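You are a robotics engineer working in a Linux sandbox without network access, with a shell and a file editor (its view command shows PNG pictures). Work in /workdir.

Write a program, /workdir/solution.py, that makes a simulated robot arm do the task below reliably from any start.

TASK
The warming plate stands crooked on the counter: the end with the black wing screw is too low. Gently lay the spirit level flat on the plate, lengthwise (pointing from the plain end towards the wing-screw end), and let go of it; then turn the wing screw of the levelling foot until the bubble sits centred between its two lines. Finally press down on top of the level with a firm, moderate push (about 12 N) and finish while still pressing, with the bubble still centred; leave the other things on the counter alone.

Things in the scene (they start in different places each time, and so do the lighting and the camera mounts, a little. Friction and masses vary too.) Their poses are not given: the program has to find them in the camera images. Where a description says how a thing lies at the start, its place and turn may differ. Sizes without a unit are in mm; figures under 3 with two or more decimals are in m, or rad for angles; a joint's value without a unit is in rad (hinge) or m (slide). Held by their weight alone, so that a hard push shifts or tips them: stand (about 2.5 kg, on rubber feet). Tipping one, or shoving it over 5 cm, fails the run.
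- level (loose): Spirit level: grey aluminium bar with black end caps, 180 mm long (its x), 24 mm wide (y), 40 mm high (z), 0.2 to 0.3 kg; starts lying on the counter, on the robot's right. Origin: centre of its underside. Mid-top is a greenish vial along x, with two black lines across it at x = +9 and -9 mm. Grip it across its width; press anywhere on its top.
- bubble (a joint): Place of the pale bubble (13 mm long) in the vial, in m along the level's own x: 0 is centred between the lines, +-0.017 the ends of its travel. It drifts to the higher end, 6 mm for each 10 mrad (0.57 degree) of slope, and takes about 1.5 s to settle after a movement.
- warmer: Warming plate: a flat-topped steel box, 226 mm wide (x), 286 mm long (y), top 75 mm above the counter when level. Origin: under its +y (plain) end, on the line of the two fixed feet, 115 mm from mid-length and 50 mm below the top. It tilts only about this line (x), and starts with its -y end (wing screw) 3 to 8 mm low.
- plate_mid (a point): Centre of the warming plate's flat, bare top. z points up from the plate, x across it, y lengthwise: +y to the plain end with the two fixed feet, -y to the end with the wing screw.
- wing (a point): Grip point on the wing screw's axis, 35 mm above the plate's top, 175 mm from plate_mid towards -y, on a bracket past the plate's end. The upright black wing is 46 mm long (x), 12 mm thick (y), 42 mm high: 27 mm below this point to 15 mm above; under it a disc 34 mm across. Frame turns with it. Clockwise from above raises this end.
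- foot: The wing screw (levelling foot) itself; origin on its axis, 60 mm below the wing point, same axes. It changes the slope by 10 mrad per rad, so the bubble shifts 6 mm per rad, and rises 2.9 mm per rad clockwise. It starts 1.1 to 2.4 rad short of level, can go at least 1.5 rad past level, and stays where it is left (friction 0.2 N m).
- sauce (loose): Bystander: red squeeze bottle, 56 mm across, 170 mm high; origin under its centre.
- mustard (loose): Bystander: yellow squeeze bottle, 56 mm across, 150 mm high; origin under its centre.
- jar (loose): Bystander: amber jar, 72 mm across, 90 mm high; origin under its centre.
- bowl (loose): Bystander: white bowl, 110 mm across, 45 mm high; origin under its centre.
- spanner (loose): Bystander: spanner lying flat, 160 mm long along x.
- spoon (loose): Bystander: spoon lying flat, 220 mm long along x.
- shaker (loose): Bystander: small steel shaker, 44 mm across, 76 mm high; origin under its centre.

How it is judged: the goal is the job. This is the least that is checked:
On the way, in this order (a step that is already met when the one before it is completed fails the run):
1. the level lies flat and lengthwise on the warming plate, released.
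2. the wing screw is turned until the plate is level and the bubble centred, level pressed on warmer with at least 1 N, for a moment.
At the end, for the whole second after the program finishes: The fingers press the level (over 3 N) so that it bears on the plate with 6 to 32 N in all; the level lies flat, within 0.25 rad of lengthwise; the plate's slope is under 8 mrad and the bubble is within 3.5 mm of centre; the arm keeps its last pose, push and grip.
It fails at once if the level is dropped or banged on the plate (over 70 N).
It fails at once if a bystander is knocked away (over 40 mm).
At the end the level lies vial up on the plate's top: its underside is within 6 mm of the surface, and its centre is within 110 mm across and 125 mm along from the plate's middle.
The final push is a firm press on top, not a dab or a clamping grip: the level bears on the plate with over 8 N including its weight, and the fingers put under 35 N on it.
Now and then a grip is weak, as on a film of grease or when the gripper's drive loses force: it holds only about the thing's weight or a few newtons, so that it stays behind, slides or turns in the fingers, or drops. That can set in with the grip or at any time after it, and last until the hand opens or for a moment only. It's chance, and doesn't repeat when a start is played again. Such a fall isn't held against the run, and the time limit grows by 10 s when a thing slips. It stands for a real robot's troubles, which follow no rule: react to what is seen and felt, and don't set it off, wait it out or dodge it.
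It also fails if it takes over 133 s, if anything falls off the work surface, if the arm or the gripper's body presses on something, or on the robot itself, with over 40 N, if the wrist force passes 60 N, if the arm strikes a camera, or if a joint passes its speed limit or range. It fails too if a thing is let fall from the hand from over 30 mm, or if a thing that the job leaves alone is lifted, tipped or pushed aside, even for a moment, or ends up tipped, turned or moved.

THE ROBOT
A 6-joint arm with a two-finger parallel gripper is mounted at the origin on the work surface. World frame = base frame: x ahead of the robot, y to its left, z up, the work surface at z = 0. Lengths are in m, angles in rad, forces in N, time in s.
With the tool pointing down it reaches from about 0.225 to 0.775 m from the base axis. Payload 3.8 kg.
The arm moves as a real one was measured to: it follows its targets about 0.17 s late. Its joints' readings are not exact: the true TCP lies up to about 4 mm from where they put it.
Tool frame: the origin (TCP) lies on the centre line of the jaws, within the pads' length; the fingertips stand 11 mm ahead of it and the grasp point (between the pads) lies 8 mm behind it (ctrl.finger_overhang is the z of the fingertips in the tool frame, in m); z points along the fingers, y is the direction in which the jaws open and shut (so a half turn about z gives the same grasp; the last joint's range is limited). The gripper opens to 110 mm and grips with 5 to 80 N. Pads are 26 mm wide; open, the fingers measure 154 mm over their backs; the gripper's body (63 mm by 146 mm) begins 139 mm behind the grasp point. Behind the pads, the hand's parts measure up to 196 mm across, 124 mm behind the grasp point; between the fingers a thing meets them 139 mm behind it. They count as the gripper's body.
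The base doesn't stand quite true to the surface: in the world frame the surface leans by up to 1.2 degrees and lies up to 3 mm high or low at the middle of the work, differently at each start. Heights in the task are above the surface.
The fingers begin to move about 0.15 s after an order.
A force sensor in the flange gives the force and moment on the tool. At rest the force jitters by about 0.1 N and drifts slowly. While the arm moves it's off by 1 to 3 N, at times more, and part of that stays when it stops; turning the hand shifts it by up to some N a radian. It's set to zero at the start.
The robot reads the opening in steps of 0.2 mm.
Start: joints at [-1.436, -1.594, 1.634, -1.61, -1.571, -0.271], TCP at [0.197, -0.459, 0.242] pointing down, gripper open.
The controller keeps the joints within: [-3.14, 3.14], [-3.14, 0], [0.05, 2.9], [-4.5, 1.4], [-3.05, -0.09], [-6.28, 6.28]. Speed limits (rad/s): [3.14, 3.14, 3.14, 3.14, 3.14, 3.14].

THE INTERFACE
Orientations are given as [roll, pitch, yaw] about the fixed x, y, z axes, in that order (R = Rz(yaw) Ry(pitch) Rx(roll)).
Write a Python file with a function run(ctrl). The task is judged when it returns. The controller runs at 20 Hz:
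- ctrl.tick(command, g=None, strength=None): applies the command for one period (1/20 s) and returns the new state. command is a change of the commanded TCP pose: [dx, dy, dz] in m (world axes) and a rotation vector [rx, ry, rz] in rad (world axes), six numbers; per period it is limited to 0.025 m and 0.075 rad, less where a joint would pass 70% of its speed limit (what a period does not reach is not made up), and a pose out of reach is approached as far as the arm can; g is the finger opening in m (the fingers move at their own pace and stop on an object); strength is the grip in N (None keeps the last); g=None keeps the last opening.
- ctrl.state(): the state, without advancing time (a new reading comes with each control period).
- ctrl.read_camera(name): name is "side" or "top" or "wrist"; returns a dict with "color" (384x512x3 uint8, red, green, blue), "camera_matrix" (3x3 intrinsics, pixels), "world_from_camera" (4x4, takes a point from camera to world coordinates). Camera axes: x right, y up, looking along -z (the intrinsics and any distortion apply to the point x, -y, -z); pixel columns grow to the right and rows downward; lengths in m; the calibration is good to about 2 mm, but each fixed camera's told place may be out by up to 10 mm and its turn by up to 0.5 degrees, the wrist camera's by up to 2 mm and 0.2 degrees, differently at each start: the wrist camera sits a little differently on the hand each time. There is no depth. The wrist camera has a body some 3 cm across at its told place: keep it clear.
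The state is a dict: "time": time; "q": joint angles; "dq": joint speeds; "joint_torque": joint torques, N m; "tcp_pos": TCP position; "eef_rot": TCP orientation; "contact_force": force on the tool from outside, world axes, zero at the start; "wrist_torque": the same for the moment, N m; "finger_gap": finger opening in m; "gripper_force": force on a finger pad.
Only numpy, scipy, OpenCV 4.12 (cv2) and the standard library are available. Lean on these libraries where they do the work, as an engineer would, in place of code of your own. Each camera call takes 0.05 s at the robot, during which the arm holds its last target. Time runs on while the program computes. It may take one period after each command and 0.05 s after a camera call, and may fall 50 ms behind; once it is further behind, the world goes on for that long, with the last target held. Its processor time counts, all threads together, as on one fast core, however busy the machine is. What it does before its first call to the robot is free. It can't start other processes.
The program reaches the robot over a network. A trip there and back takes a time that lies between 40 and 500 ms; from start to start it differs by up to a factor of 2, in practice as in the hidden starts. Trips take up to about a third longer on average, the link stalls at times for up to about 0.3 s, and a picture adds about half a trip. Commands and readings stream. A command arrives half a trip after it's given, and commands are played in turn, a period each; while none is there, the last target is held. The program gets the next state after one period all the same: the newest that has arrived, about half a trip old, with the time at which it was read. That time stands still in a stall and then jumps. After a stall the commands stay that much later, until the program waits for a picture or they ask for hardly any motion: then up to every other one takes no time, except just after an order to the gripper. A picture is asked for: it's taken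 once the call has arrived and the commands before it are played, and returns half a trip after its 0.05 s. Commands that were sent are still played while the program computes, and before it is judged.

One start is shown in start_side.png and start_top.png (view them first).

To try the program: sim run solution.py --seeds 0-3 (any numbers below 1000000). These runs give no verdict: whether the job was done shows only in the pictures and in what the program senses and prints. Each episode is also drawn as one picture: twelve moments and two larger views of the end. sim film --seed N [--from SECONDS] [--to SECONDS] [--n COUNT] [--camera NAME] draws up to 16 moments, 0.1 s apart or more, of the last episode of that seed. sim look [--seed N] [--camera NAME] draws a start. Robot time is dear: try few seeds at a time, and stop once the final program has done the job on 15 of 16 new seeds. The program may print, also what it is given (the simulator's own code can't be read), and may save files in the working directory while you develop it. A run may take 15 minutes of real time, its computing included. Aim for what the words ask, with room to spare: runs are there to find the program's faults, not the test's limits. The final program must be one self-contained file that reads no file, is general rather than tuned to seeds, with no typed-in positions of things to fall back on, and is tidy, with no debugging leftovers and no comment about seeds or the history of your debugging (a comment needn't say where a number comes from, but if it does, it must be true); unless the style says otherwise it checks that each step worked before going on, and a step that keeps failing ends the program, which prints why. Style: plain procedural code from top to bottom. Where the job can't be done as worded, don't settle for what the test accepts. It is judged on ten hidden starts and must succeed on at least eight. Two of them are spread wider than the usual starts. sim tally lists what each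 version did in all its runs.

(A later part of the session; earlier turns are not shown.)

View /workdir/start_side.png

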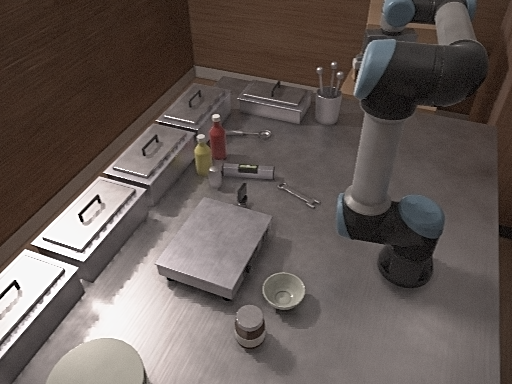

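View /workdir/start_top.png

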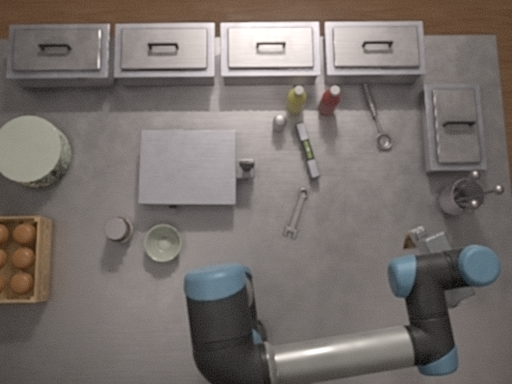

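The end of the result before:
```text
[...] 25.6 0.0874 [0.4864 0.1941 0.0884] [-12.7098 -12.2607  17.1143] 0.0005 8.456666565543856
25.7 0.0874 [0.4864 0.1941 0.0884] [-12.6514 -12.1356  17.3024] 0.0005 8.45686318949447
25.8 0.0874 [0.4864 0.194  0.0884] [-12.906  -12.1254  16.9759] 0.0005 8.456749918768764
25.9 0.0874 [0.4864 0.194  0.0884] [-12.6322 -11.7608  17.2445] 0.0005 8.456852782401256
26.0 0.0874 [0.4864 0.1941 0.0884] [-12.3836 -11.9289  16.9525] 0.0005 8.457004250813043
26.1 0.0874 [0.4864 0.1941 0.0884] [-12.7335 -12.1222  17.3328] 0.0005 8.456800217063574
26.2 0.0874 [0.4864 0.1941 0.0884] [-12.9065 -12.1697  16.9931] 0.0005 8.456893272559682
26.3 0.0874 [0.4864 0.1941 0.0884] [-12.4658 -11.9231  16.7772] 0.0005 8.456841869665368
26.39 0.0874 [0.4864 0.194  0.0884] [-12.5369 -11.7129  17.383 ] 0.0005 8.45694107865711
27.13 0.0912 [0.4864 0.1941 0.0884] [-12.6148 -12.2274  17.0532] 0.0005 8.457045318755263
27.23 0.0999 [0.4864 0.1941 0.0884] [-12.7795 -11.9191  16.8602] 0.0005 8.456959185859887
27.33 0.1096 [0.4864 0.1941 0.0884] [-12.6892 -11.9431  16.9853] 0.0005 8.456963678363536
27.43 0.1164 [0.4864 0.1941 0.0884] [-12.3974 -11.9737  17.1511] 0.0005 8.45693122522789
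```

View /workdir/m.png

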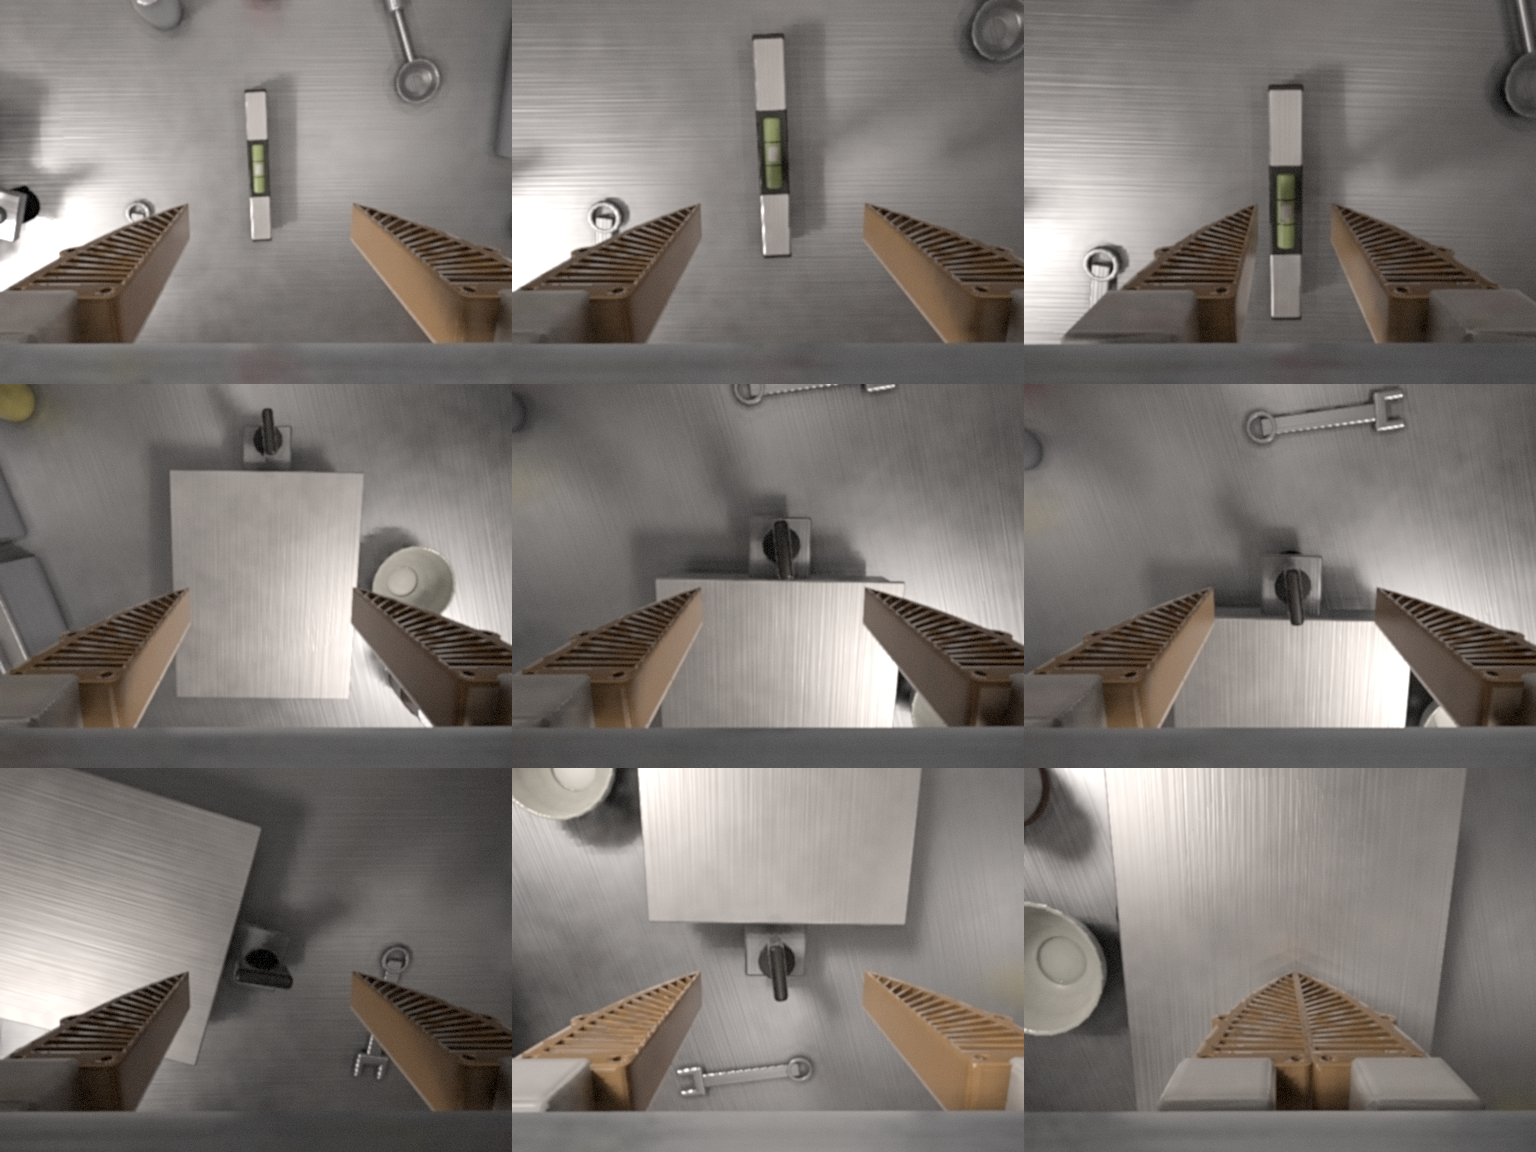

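```bash
cd /workdir; python3 -c "
import cv2,numpy as np,pickle
log,pics=pickle.load(open('data/p1.pkl','rb'))
im=[p[1]['color'][:,:,::-1] for p in pics]
def cr(i,x,y,w=50,h=50,f=4): return cv2.resize(im[i][y-h:y+h,x-w:x+w],None,fx=f,fy=f,interpolation=cv2.INTER_CUBIC)
a=np.hstack([cr(1,260,153),cr(2,262,210),cr(3,268,52),cr(4,268,165)])
b=np.hstack([cr(5,268,205),cr(6,264,195),cr(7,266,195),cr(8,270,230)])
cv2.imwrite('a.png',np.vstack([a,b]))
"
```

View /workdir/a.png

View /workdir/pics/film_2_0.png

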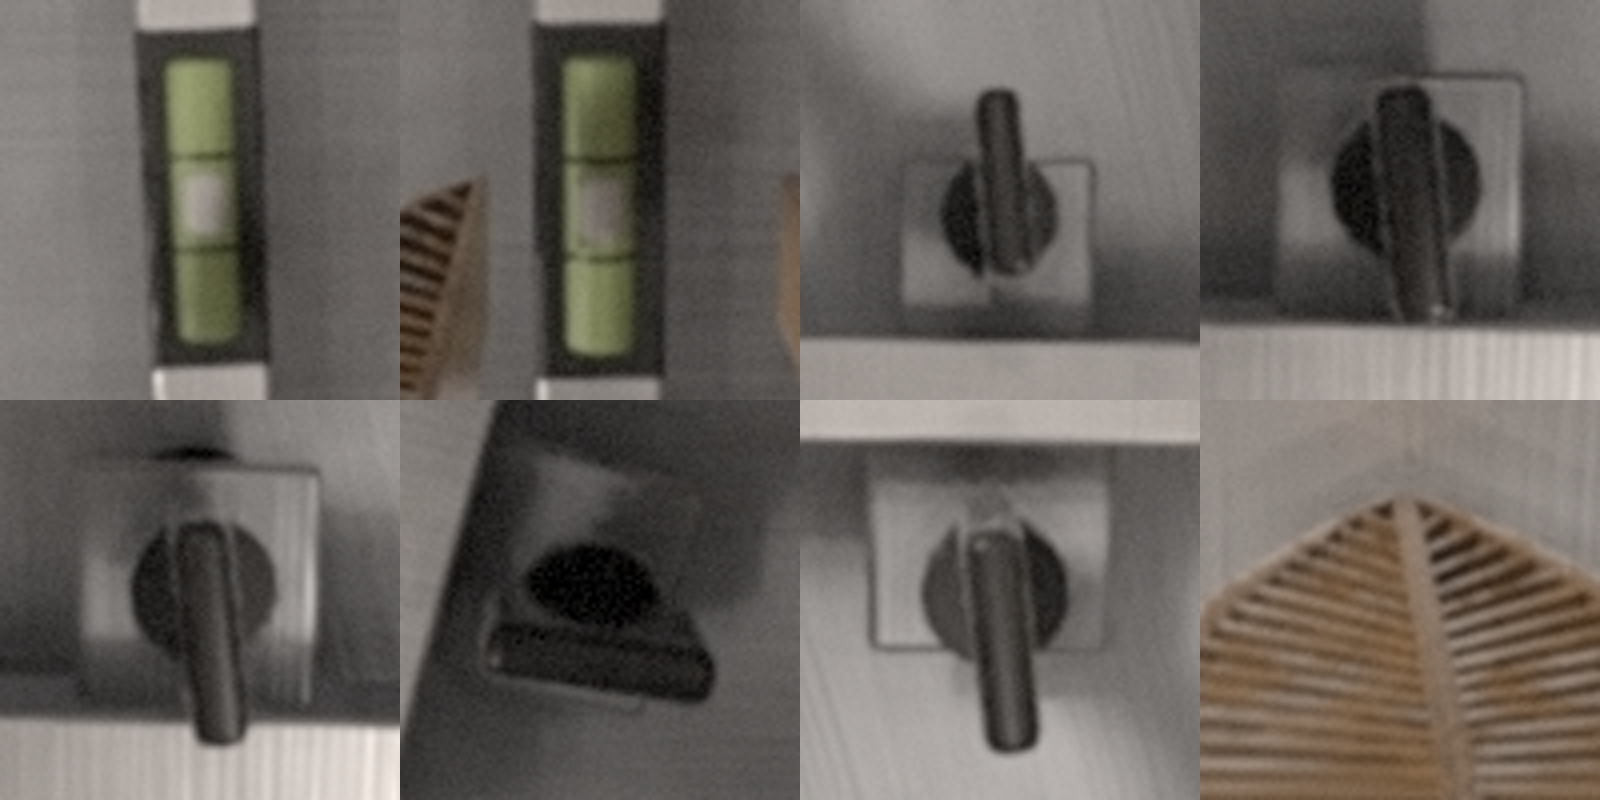

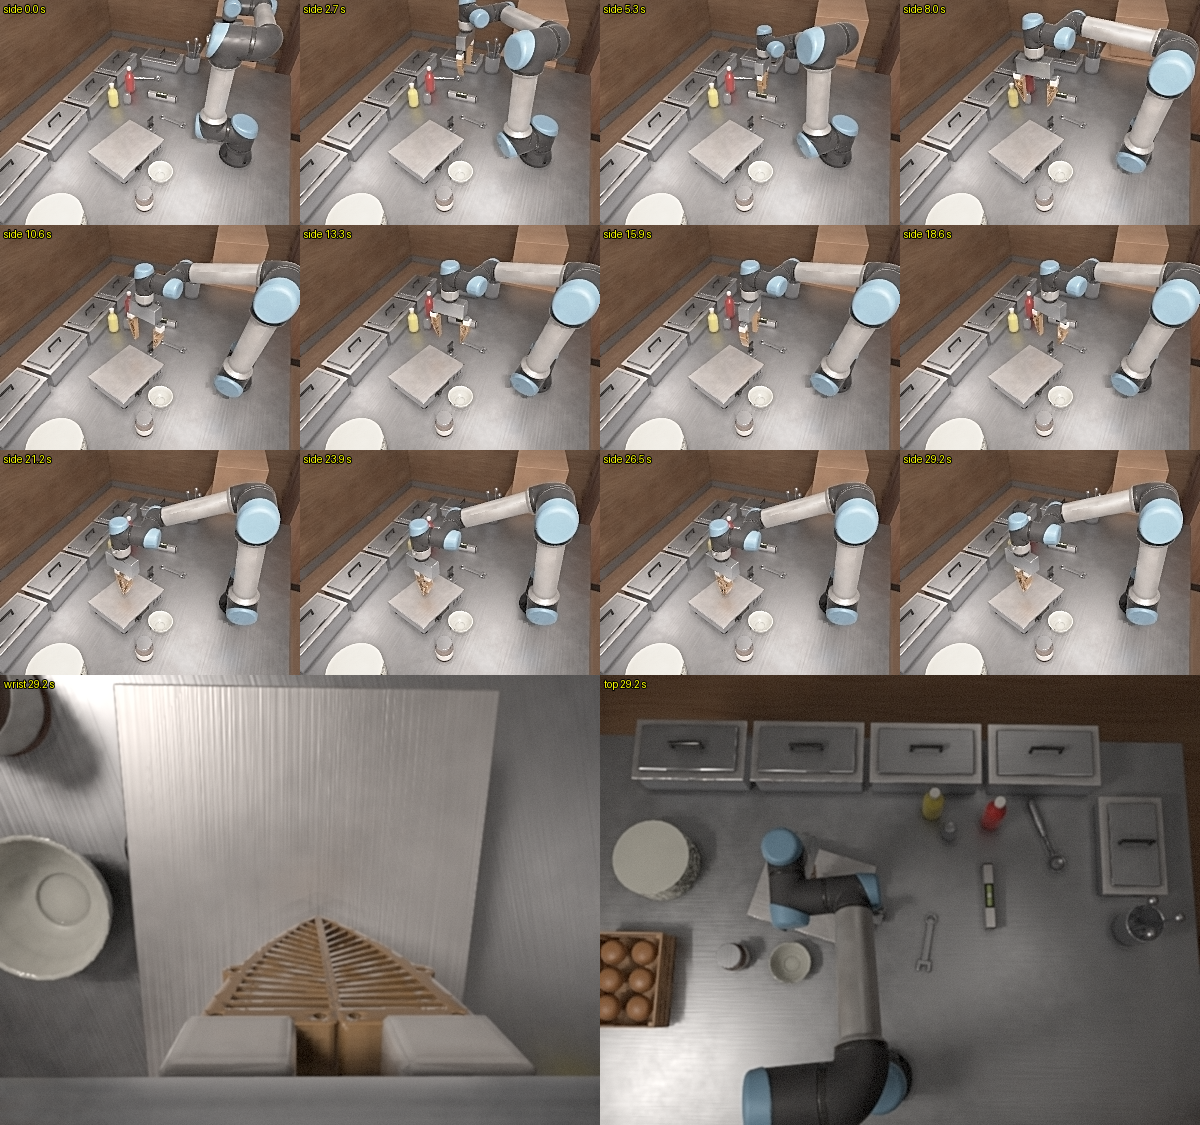

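```bash
cd /workdir; cat > vis.py <<'E'
import cv2
import numpy as np
from scipy.ndimage import gaussian_filter1d, map_coordinates
from scipy.optimize import least_squares
from scipy.spatial.transform import Rotation

cv2.setNumThreads(1)

PLATE_HALF = np.array([0.113, 0.143])
PLATE_TOP = 0.072
WING = np.array([0.0, -0.175, 0.035])
LEVEL_HEIGHT = 0.040

def frame(position, yaw=0.0):
    pose = np.eye(4)
    pose[:3, :3] = Rotation.from_euler("z", yaw).as_matrix()
    pose[:3, 3] = position
    return pose

def nudged(pose, step):
    change = np.eye(4)
    change[:3, :3] = Rotation.from_rotvec(step[3:]).as_matrix()
    change[:3, 3] = step[:3]
    return pose @ change

def apply(pose, points):
    return np.asarray(points) @ pose[:3, :3].T + pose[:3, 3]

def heading(pose):
    return np.arctan2(pose[1, 0], pose[0, 0])

def make_view(shot, state=None):
    color = shot["color"].astype(np.float32)
    v= {"color": color, "log": np.log(color.mean(axis=2) + 20.0),
        "eye": shot["world_from_camera"][:3, 3],
        "P": shot["camera_matrix"] @ np.diag([1.0, -1.0, -1.0]) @ np.linalg.inv(shot["world_from_camera"])[:3]}
    if state is not None:
        T=np.eye(4); T[:3,:3]=Rotation.from_euler('xyz',state['eef_rot']).as_matrix(); T[:3,3]=state['tcp_pos']
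        v['hand']=T; v['gap']=state['finger_gap']
    return v

def project(view, points):
    h = np.asarray(points) @ view["P"][:, :3].T + view["P"][:, 3]
    return h[..., :2] / h[..., 2:]

def rectify(view, image, pose, half, res):
    nx, ny = int(round(half[0] / res)), int(round(half[1] / res))
    grid = np.array([[res, 0, -nx * res], [0, res, -ny * res], [0, 0, 0], [0, 0, 1]])
    return cv2.warpPerspective(image, view["P"] @ pose @ grid, (2 * nx + 1, 2 * ny + 1),
                               flags=cv2.INTER_LINEAR | cv2.WARP_INVERSE_MAP, borderMode=cv2.BORDER_REPLICATE)

def unhidden(view, points):
    pixels = project(view, points)
    inside = np.all((pixels > 8) & (pixels < [503, 332]), axis=1)
    to_hand = np.linalg.inv(view["hand"])
    eye = apply(to_hand, view["eye"])
    rays = apply(to_hand, points) - eye
    at_tips = eye + rays * ((0.011 - eye[2]) / rays[:, 2:])
    return inside & ((at_tips[:, 0] < -0.019) | (np.abs(at_tips[:, 1]) < view["gap"] / 2 - 0.005))

def edge(start, end, count, sign=0):
    """rows: point, normal (right of direction), sign"""
    points = np.linspace(start, end, count)
    along = (points[-1] - points[0]) / np.linalg.norm(points[-1] - points[0])
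    return np.c_[points, np.tile([along[1], -along[0], 0, sign], (count, 1))]

def fit_edges(view, pose, model, spread, reaches, dbg=None):
    start, step = pose, np.zeros(6)
    spread=np.array(spread)
    for reach in reaches:
        pose = nudged(start, step)
        rows = model[unhidden(view, apply(pose, model[:, :3]))]
        if len(rows)<12: return pose,0.0
        pixels = project(view, apply(pose, rows[:, :3]))
        tangent = project(view, apply(pose, rows[:, :3] + 1e-3 * np.cross([0, 0, 1], rows[:, 3:6]))) - pixels
        tangent /= np.linalg.norm(tangent, axis=1, keepdims=True)
        normal = np.c_[-tangent[:, 1], tangent[:, 0]]
        offsets = np.arange(-reach - 2, reach + 2.01, 0.25)
        spots = (pixels[:, None, None] + offsets[None, :, None, None] * normal[:, None, None]
                 + np.arange(-2, 3)[None, None, :, None] * tangent[:, None, None])
        profile = map_coordinates(view["log"], [spots[..., 1], spots[..., 0]], order=1, mode="nearest").mean(axis=2)
        slope = gaussian_filter1d(profile, 2.5, axis=1, order=1)[:, 8:-8] * 4
        offsets=offsets[8:-8]
        slope = np.where(rows[:, 6:] == 0, np.abs(slope), slope * rows[:, 6:])
        best = np.argmax(slope * np.exp(-0.5 * (offsets / reach) ** 2), axis=1)
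        strength = slope[np.arange(len(rows)), best]
        weight = np.clip(strength / 0.04, 0, 1)
        found = pixels + offsets[best, None] * normal
        def misfit(s):
            return np.sum((project(view, apply(nudged(start, s), rows[:, :3])) - found) * normal, axis=1)
        step = least_squares(lambda s: np.r_[weight * misfit(s), 0.5*s / spread], step, x_scale=spread,
                             loss="cauchy", f_scale=max(0.5, reach / 4), max_nfev=15).x
    if dbg is not None: dbg.update(rows=rows,found=found,mis=misfit(step),w=weight)
    return nudged(start, step), np.mean((np.abs(misfit(step)) < 1.0) & (weight > 0.3))

def plate_edges(hx=PLATE_HALF[0],hy=PLATE_HALF[1]):
    a,b=hx-0.008,hy-0.008
    return np.vstack([edge([-a,-hy,0],[a,-hy,0],30),edge([hx,-b,0],[hx,b,0],30),edge([a,hy,0],[-a,hy,0],30),edge([-hx,b,0],[-hx,-b,0],30)])

def search(view, image, centre, span, res, yaws, score_map):
    best = (-np.inf, None)
    for yaw in yaws:
        pose = frame(centre, yaw)
        scores = score_map(rectify(view, image, pose, (span, span), res))
        _, score, _, (u, v) = cv2.minMaxLoc(scores)
        if score > best[0]:
            best = (score, nudged(pose, [(u - (scores.shape[1] - 1) / 2) * res, (v - (scores.shape[0] - 1) / 2) * res, 0, 0, 0, 0]))
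    return best

def plate_score(patch, res):
    hx, hy = np.round(PLATE_HALF / res).astype(int)
    sides = []
    for image, across, along in ((patch, hx, hy), (patch.T, hy, hx)):
        slope = np.abs(cv2.Sobel(cv2.blur(image, (1, 9)), cv2.CV_32F, 1, 0, ksize=3)) / 8
        line = cv2.blur(slope / (slope + 0.015), (1, 2 * along - 7))[along:-along]
        sides.append(line[:, :-2 * across] * line[:, 2 * across:])
    return (sides[0] * sides[1].T) ** 0.25

def find_plate(view):
    res=0.003
    score, pose = search(view, view["log"], [0.5, 0.0, PLATE_TOP], 0.6, res, np.arange(0, np.pi, 0.04), lambda p: plate_score(p, res))
    ends = [pose, nudged(pose, [0, 0, 0, 0, 0, np.pi])]
    dark = [np.percentile(rectify(view, view["log"], nudged(p, [*WING, 0, 0, 0]), (0.02, 0.02), res), 10) for p in ends]
    return score, ends[np.argmin(dark)], dark

def level_features(color):
    r, g, b = np.moveaxis(np.log(color + 20.0), -1, 0)
    return np.dstack([(r + g + b) / 3, 3 * (g - (r + b) / 2), 3*(g-r)]).astype(np.float32)

def level_template(res):
    x, y = np.abs(np.meshgrid(np.arange(-90, 90.1, 0.25), np.arange(-10, 10.1, 0.25)))
    color = np.full(x.shape + (3,), 150, np.float32)
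    color[(x < 30) | (x > 87)] = 50
    color[(x < 25) & (y < 6)] = (125, 150, 80)
    color[(x < 6.5) & (y < 4)] = (150, 155, 130)
    size = (2 * int(0.088 / res) + 1, 2 * int(0.010 / res) + 1)
    color=cv2.GaussianBlur(color,(0,0),res*4000*0.8)
    return level_features(cv2.getRectSubPix(cv2.resize(color,None,fx=0.00025/res,fy=0.00025/res,interpolation=cv2.INTER_AREA),size,((721*0.00025/res-1)/2,(81*0.00025/res-1)/2)))

def find_level(view, centre, span, res, yaws):
    template = level_template(res)
    return search(view, level_features(view["color"]), centre, span, res, yaws,
                  lambda p: cv2.matchTemplate(p, template, cv2.TM_CCOEFF_NORMED))
E
cat > t1.py <<'E'
from vis import *
import pickle,glob,time
np.set_printoptions(precision=4,suppress=True,linewidth=150)
d=pickle.load(open(glob.glob('data/p0*')[0],'rb'))
out=[]
for i in [1,2,3,4,5,6]+list(range(9,33)):
    c=dict(d['top']); im=cv2.imread(f'pics/look_{i}.png'); c['color']=im[:,:,::-1]
    v=make_view(c); t=time.process_time()
    s,p,dk=find_plate(v); t1=time.process_time()
    s2,l=find_level(v,[0.5,-0.2,0.04],0.45,0.003,np.arange(0,np.pi,0.08)); t2=time.process_time()
    print(i,round(s,2),p[:2,3],round(heading(p),2),round(abs(dk[0]-dk[1]),2),'|',round(s2,2),l[:2,3],round(heading(l),2),round(t1-t,2),round(t2-t1,2))
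    for q in project(v,apply(p,[[-.113,-.143,0],[.113,-.143,0],[.113,.143,0],[-.113,.143,0],WING])).tolist()+project(v,apply(l,[[-.09,0,0],[.09,0,0]])).tolist(): cv2.circle(im,(round(q[0]),round(q[1])),2,(0,0,255),-1)
    out.append(im[70:270,90:440])
cv2.imwrite('m.png',np.vstack([np.hstack(out[i:i+5]) for i in range(0,30,5)]))
log,pics=pickle.load(open('data/p1.pkl','rb'))
v=make_view(d['top']); s,p0,dk=find_plate(v); print(p0[:3,3])
for k in [3,4,5,6,7,8]:
    n,c,st,cmd=pics[k]; w=make_view(c,st); D={}
    p,q=fit_edges(w,p0,plate_edges(),[.02,.02,.02,.03,.03,.05],[14,8,4,2,2],D)
    if k==3:p0=p
    print(n,q,p[:3,3],Rotation.from_matrix(p[:3,:3]).as_euler('xyz'),apply(p,WING)); print(np.round(D['mis'],1))
E
python3 t1.py
```

View /workdir/m.png

```text
1 0.91 [0.4856 0.1961] -0.3 0.74 | 0.84 [ 0.482 -0.278] 0.0 0.21 0.42
2 0.86 [0.5311 0.1884] -0.02 0.56 | 0.79 [ 0.4655 -0.4074] 0.08 0.19 0.41
3 0.81 [0.863 0.216] 0.0 0.23 | 0.77 [ 0.5258 -0.325 ] 0.72 0.19 0.45
4 0.82 [0.863 0.234] 0.0 0.87 | 0.83 [ 0.4206 -0.21  ] 3.04 0.21 0.46
5 0.9 [0.5356 0.2124] 0.16 0.87 | 0.89 [ 0.3899 -0.3089] 0.16 0.19 0.39
6 0.9 [0.5159 0.2209] -0.22 0.8 | 0.79 [ 0.6323 -0.3432] 2.96 0.18 0.39
9 0.85 [0.454  0.2513] 0.24 0.54 | 0.84 [ 0.4776 -0.3648] 2.88 0.19 0.43
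10 0.92 [0.5839 0.2408] -0.18 1.13 | 0.82 [ 0.3814 -0.3739] 0.4 0.21 0.5
11 0.91 [0.532  0.1784] 0.16 0.55 | 0.81 [ 0.5682 -0.212 ] 2.88 0.25 0.47
12 0.78 [ 0.8397 -0.1094] -0.02 0.1 | 0.83 [ 0.4598 -0.3463] 0.16 0.21 0.45
13 0.89 [0.5106 0.0743] -0.18 0.53 | 0.83 [ 0.5767 -0.2884] 0.32 0.18 0.39
14 0.81 [0.5487 0.2168] -0.26 0.67 | 0.82 [ 0.3722 -0.384 ] 2.4 0.18 0.46
15 0.89 [0.6089 0.1874] 0.2 0.56 | 0.81 [ 0.601  -0.2472] 3.12 0.2 0.47
16 0.75 [0.863 0.216] 0.0 0.15 | 0.82 [ 0.5083 -0.3346] 2.64 0.22 0.41
17 0.88 [0.5019 0.1871] 0.2 0.87 | 0.79 [ 0.5453 -0.4067] 3.04 0.2 0.4
18 0.84 [0.4756 0.151 ] 0.16 0.37 | 0.78 [ 0.5568 -0.3421] 0.4 0.18 0.39
19 0.81 [0.611  0.1425] -0.1 0.32 | 0.84 [ 0.519  -0.3979] 3.04 0.18 0.45
20 0.91 [0.5251 0.1241] 0.04 0.57 | 0.82 [ 0.5302 -0.2513] 2.96 0.22 0.46
21 0.87 [0.5006 0.0983] -0.22 0.77 | 0.84 [ 0.5208 -0.2598] 0.24 0.2 0.46
22 0.83 [0.5232 0.1424] 0.2 0.45 | 0.85 [ 0.5557 -0.3926] 3.04 0.19 0.39
23 0.86 [0.482 0.21 ] 0.0 0.47 | 0.86 [ 0.5282 -0.39  ] 0.4 0.21 0.47
24 0.81 [0.557  0.1897] -0.26 0.77 | 0.84 [ 0.4421 -0.176 ] 3.04 0.23 0.47
25 0.85 [0.6294 0.1546] 0.12 1.24 | 0.78 [ 0.5438 -0.414 ] 0.48 0.22 0.4
26 0.91 [0.4637 0.1527] -0.22 1.05 | 0.82 [ 0.4499 -0.4105] 2.32 0.23 0.42
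27 0.82 [0.5102 0.1545] -0.22 1.12 | 0.85 [ 0.3988 -0.3908] 2.64 0.22 0.41
28 0.86 [0.5455 0.0789] -0.22 0.54 | 0.76 [ 0.6461 -0.3314] 0.56 0.22 0.41
29 0.9 [0.5823 0.1943] 0.12 0.72 | 0.85 [ 0.4578 -0.4277] 2.32 0.21 0.4
30 0.8 [ 0.869 -0.114] 0.0 0.34 | 0.86 [ 0.5489 -0.4351] 3.12 0.2 0.46
31 0.87 [0.4819 0.2223] -0.26 0.91 | 0.81 [ 0.4949 -0.408 ] 0.72 0.21 0.47
32 0.82 [0.8355 0.2446] 0.04 0.47 | 0.81 [ 0.5056 -0.3562] 3.12 0.21 0.47
[0.4856 0.1961 0.072 ]
plate 1.0 [0.4797 0.1992 0.0772] [ 0.0298 -0.003  -0.2822] [0.4306 0.0302 0.1069]
[ 0.8  0.6  0.8  0.8  0.3  0.3  0.   0.  -0.2 -0.2 -0.2 -0.2 -0.2 -0.2 -0.2 -0.2 -0.  -0.  -0.3 -0.  -0.  -0.3 -0.  -0.  -0.   0.2  0.2  0.2  0.2
  0.2  0.   0.   0.   0.   0.   0.  -0.  -0.  -0.  -0.3 -0.  -0.  -0.  -0.   0.2 -0.   0.2 -0.  -0.  -0.  -0.  -0.  -0.  -0.  -0.  -0.3 -0.  -0.3
 -0.  -0.   0.2 -0.   0.2 -0.  -0.  -0.  -0.   0.  -0.5 -0.5 -0.5 -0.5 -0.2  0.   0.3  0.2  0.2 -0.   0.2 -0.   0.2]
wing a 1.0 [0.4799 0.1999 0.0773] [ 0.0298 -0.002  -0.2919] [0.4292 0.0314 0.1071]
[-0.1 -0.1 -0.1  0.2  0.2  0.2  0.2 -0.  -0.  -0.3 -0.3 -0.2 -0.2 -0.2  0.3  0.3  0.   0.   0. ]
wing b 0.9473684210526315 [0.48   0.2003 0.0776] [ 0.0297 -0.0015 -0.2929] [0.4291 0.0319 0.1074]
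[ 0.   0.   0.   0.   0.  -0.2 -0.2 -0.2  0.3  1.5  0.3  0.3  0.3  0.   0.  -0.2 -0.3 -0.  -0. ]
wing c 1.0 [0.4767 0.1989 0.0767] [-0.0011 -0.0002 -0.2884] [0.4269 0.0312 0.1119]
[ 0.7  0.7  0.7  0.5  0.2 -0.  -0.  -0.  -0.  -0.  -0.5 -0.3 -0.3 -0.3 -0.3 -0.3 -0.  -0.3 -0.  -0.  -0.  -0.  -0.  -0.  -0.   0.2  0.3  0.3 -0.2
  0.   0.   0.   0.   0.  -0.  -0.  -0.  -0.  -0.   0.2 -0.  -0. ]
wing d 0.9814814814814815 [0.4751 0.197  0.0785] [ 0.0442 -0.0427 -0.2798] [0.4253 0.0278 0.1057]
[ 0.8  0.8  0.8  1.1  0.5 -0.2  0.  -0.2 -0.2 -0.2 -0.2 -0.2  0.   0.  -0.2 -0.2 -0.2  0.   0.   0.  -0.  -0.   0.2  0.2 -0.  -0.  -0.  -0.  -0.
  0.2 -0.  -0.  -0.  -0.  -0.  -0.   0.   0.   0.   0.   0.   0.   0.  -0.2 -0.2 -0.5  0.   0.5  0.5  0.5  0.   0.   0.  -0.2]
closed 1.0 [0.4785 0.1995 0.0787] [ 0.0112 -0.0027 -0.2878] [0.4286 0.0314 0.1117]
[-0.   0.   0.   0.   0.   0.   0.  -0.2  0.   0.   0.   0.  -0.1 -0.1 -0.1 -0.1 -0.   0.2  0.3  0.5  0.6 -0.2  0.1 -0.6 -0.4]
```

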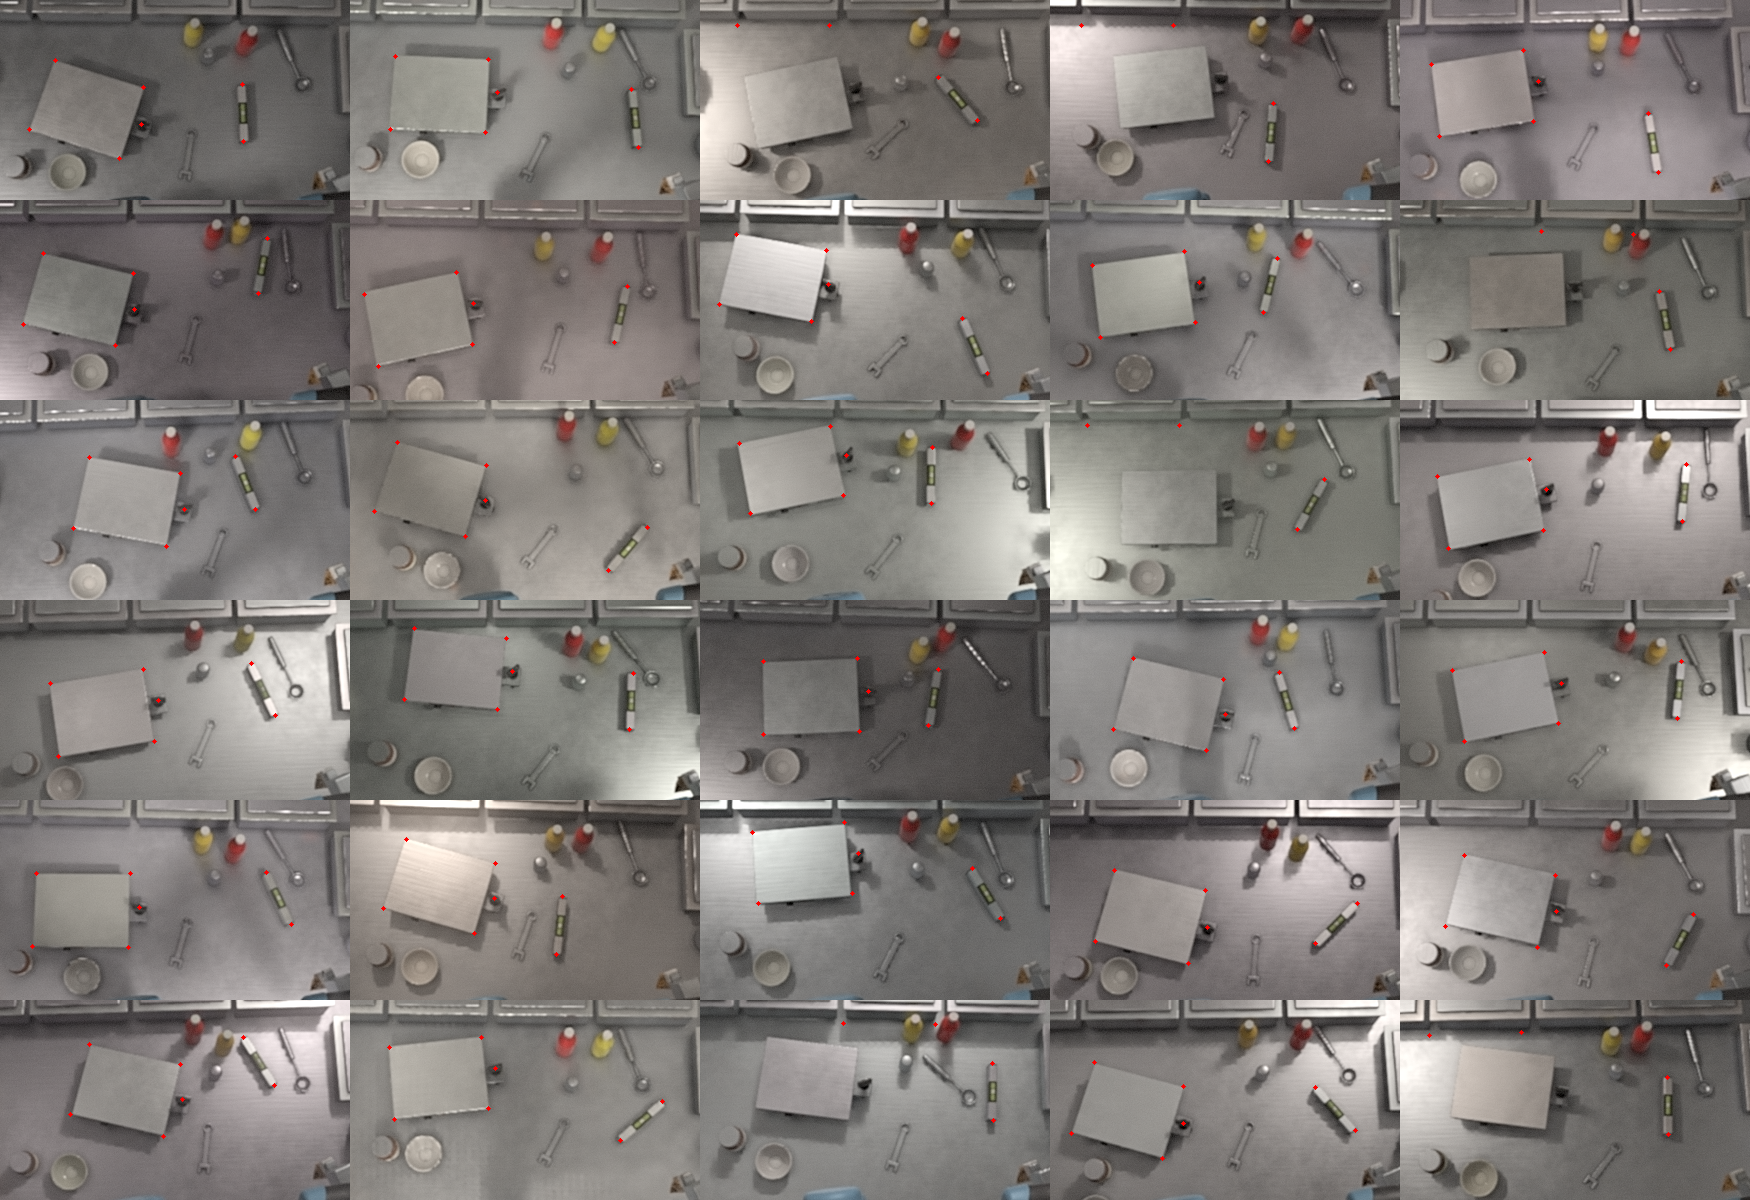

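```bash
cd /workdir; python3 - <<'E'
s=open('vis.py').read()
s=s.replace("""    return (sides[0] * sides[1].T) ** 0.25
""","""    smooth = cv2.GaussianBlur(patch, (0, 0), 1.0)
    slope = np.hypot(*np.gradient(smooth))
    clutter = cv2.blur(np.clip(slope / 0.03, 0, 1) ** 2, (2 * hx - 11, 2 * hy - 11))[hy:-hy, hx:-hx]
    return (sides[0] * sides[1].T) ** 0.25 - 2 * clutter
""")
open('vis.py','w').write(s)
E
python3 t1.py | head -30 | cut -d'|' -f1
cat > t2.py <<'E'
from vis import *
import pickle,glob,time
np.set_printoptions(precision=4,suppress=True,linewidth=150)
log,pics=pickle.load(open('data/p1.pkl','rb'))
out=[]
for k in range(3):
    n,c,st,cmd=pics[k]; w=make_view(c,st); t=time.process_time()
    s,l=find_level(w,[0.482,-0.278,0.045],0.12,0.001,np.arange(-.2,.2,0.02)); print(s,l[:3,3],heading(l),time.process_time()-t)
    out.append(rectify(w,w['color'],l,(0.1,0.02),0.000125))
    p=rectify(w,w['log'],l,(0.1,0.02),0.00025)
    from scipy.signal import find_peaks
    for name,pr in [('mid',p[64:96].mean(0)),('side',(p[40:48].mean(0)+p[112:120].mean(0))/2)]:
        g=gaussian_filter1d(pr,2,order=1)*4; i=find_peaks(abs(g),height=0.05)[0]; print(name,[((j-400)/4,round(float(g[j]),2)) for j in i.tolist()])
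    for name,pr in [('vial',p[:,320:350].mean(1)),('bar',p[:,100:250].mean(1)),('bar',p[:,550:700].mean(1))]:
        g=gaussian_filter1d(pr,2,order=1)*4; i=find_peaks(abs(g),height=0.03)[0]; print(name,[((j-80)/4,round(float(g[j]),2)) for j in i.tolist()])
cv2.imwrite('a.png',np.vstack(out)[:,:,::-1])
E
python3 t2.py
```

View /workdir/a.png

```text
1 0.81 [0.4856 0.1961] -0.3 0.74 
2 0.83 [0.5311 0.1884] -0.02 0.56 
3 0.7 [0.5037 0.1615] 0.24 1.61 
4 0.72 [0.5526 0.1151] 0.12 1.51 
5 0.86 [0.5356 0.2124] 0.16 0.87 
6 0.79 [0.5159 0.2209] -0.22 0.8 
9 0.82 [0.454  0.2513] 0.24 0.54 
10 0.86 [0.5839 0.2408] -0.18 1.13 
11 0.87 [0.5315 0.1813] 0.16 0.56 
12 0.7 [0.5399 0.1025] 0.08 0.96 
13 0.86 [0.5106 0.0743] -0.18 0.53 
14 0.75 [0.5487 0.2168] -0.26 0.67 
15 0.84 [0.6089 0.1874] 0.2 0.56 
16 0.64 [0.49   0.0987] 0.04 1.06 
17 0.85 [0.5019 0.1871] 0.2 0.87 
18 0.81 [0.4756 0.151 ] 0.16 0.37 
19 0.78 [0.611  0.1425] -0.1 0.32 
20 0.81 [0.5251 0.1241] 0.04 0.57 
21 0.83 [0.5006 0.0983] -0.22 0.77 
22 0.81 [0.5232 0.1424] 0.2 0.45 
23 0.81 [0.482 0.21 ] 0.0 0.47 
24 0.68 [0.557  0.1897] -0.26 0.77 
25 0.78 [0.6294 0.1546] 0.12 1.24 
26 0.88 [0.4637 0.1527] -0.22 1.05 
27 0.7 [0.5102 0.1545] -0.22 1.12 
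28 0.81 [0.5455 0.0789] -0.22 0.54 
29 0.87 [0.5823 0.1943] 0.12 0.72 
30 0.73 [0.5827 0.1337] -0.14 1.05 
31 0.85 [0.4819 0.2223] -0.26 0.91 
32 0.73 [0.5543 0.1483] -0.1 1.71 
0.7889559864997864 [ 0.4797 -0.2731  0.045 ] 0.059999999999999894 0.11302267600000004
mid [(-88.25, -0.12), (-85.25, 0.21), (-32.25, -0.33), (-28.5, 0.24), (-10.75, -0.07), (-8.0, 0.1), (7.5, -0.08), (10.0, 0.07), (28.0, -0.25), (32.75, 0.31), (86.0, -0.32), (89.0, 0.2)]
side [(-88.25, -0.15), (-85.5, 0.21), (-32.5, -0.29), (32.75, 0.29), (85.75, -0.3), (88.75, 0.18)]
vial [(-12.5, -0.14), (-6.25, 0.14), (1.75, 0.06), (7.0, -0.32), (10.25, 0.21)]
bar [(-10.75, 0.16), (9.25, 0.11), (13.0, -0.22)]
bar [(-12.75, 0.19), (10.5, -0.11)]
0.7799251675605774 [ 0.4797 -0.2731  0.045 ] 0.059999999999999894 0.12077033399999992
mid [(-87.5, -0.25), (-85.25, 0.35), (-32.75, -0.44), (-28.25, 0.25), (-10.25, -0.11), (-8.25, 0.16), (-6.25, 0.11), (5.5, -0.07), (8.0, -0.14), (10.0, 0.15), (27.75, -0.3), (33.0, 0.42), (85.25, -0.46), (88.0, 0.31)]
side [(-87.5, -0.27), (-85.25, 0.35), (-32.75, -0.42), (-21.5, -0.08), (-14.25, -0.05), (-8.75, 0.05), (-6.75, 0.05), (24.5, 0.06), (33.25, 0.36), (85.0, -0.35), (88.0, 0.29)]
vial [(-12.0, -0.32), (-9.25, -0.03), (-6.75, 0.28), (1.5, 0.08), (6.0, -0.36), (10.5, 0.23)]
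bar [(-10.75, 0.21), (9.25, 0.17), (12.0, -0.33)]
bar [(-12.75, 0.23), (9.5, -0.14)]
0.7596444487571716 [ 0.4787 -0.2732  0.045 ] 0.059999999999999894 0.11810497499999983
mid [(-85.75, -0.24), (-83.5, 0.36), (-31.25, -0.43), (-27.0, 0.37), (-9.25, -0.14), (-7.5, 0.11), (6.5, -0.09), (9.25, -0.19), (11.0, 0.19), (29.0, -0.28), (34.75, 0.44), (86.75, -0.47), (90.0, 0.37), (93.5, 0.06)]
side [(-85.75, -0.25), (-83.5, 0.34), (-31.25, -0.43), (-0.25, -0.05), (2.75, -0.05), (8.25, 0.06), (26.75, 0.05), (29.75, 0.05), (34.75, 0.4), (86.75, -0.38), (90.0, 0.25)]
vial [(-12.5, -0.22), (-6.75, 0.22), (-4.0, 0.09), (1.25, 0.07), (5.75, -0.44), (9.5, 0.25), (19.5, -0.08)]
bar [(-10.75, 0.15), (9.25, 0.18), (11.75, -0.33)]
bar [(-12.75, 0.29), (9.25, -0.14)]
[ WARN:0@0.889] global loadsave.cpp:1063 imwrite_ Unsupported depth image for selected encoder is fallbacked to CV_8U.
```

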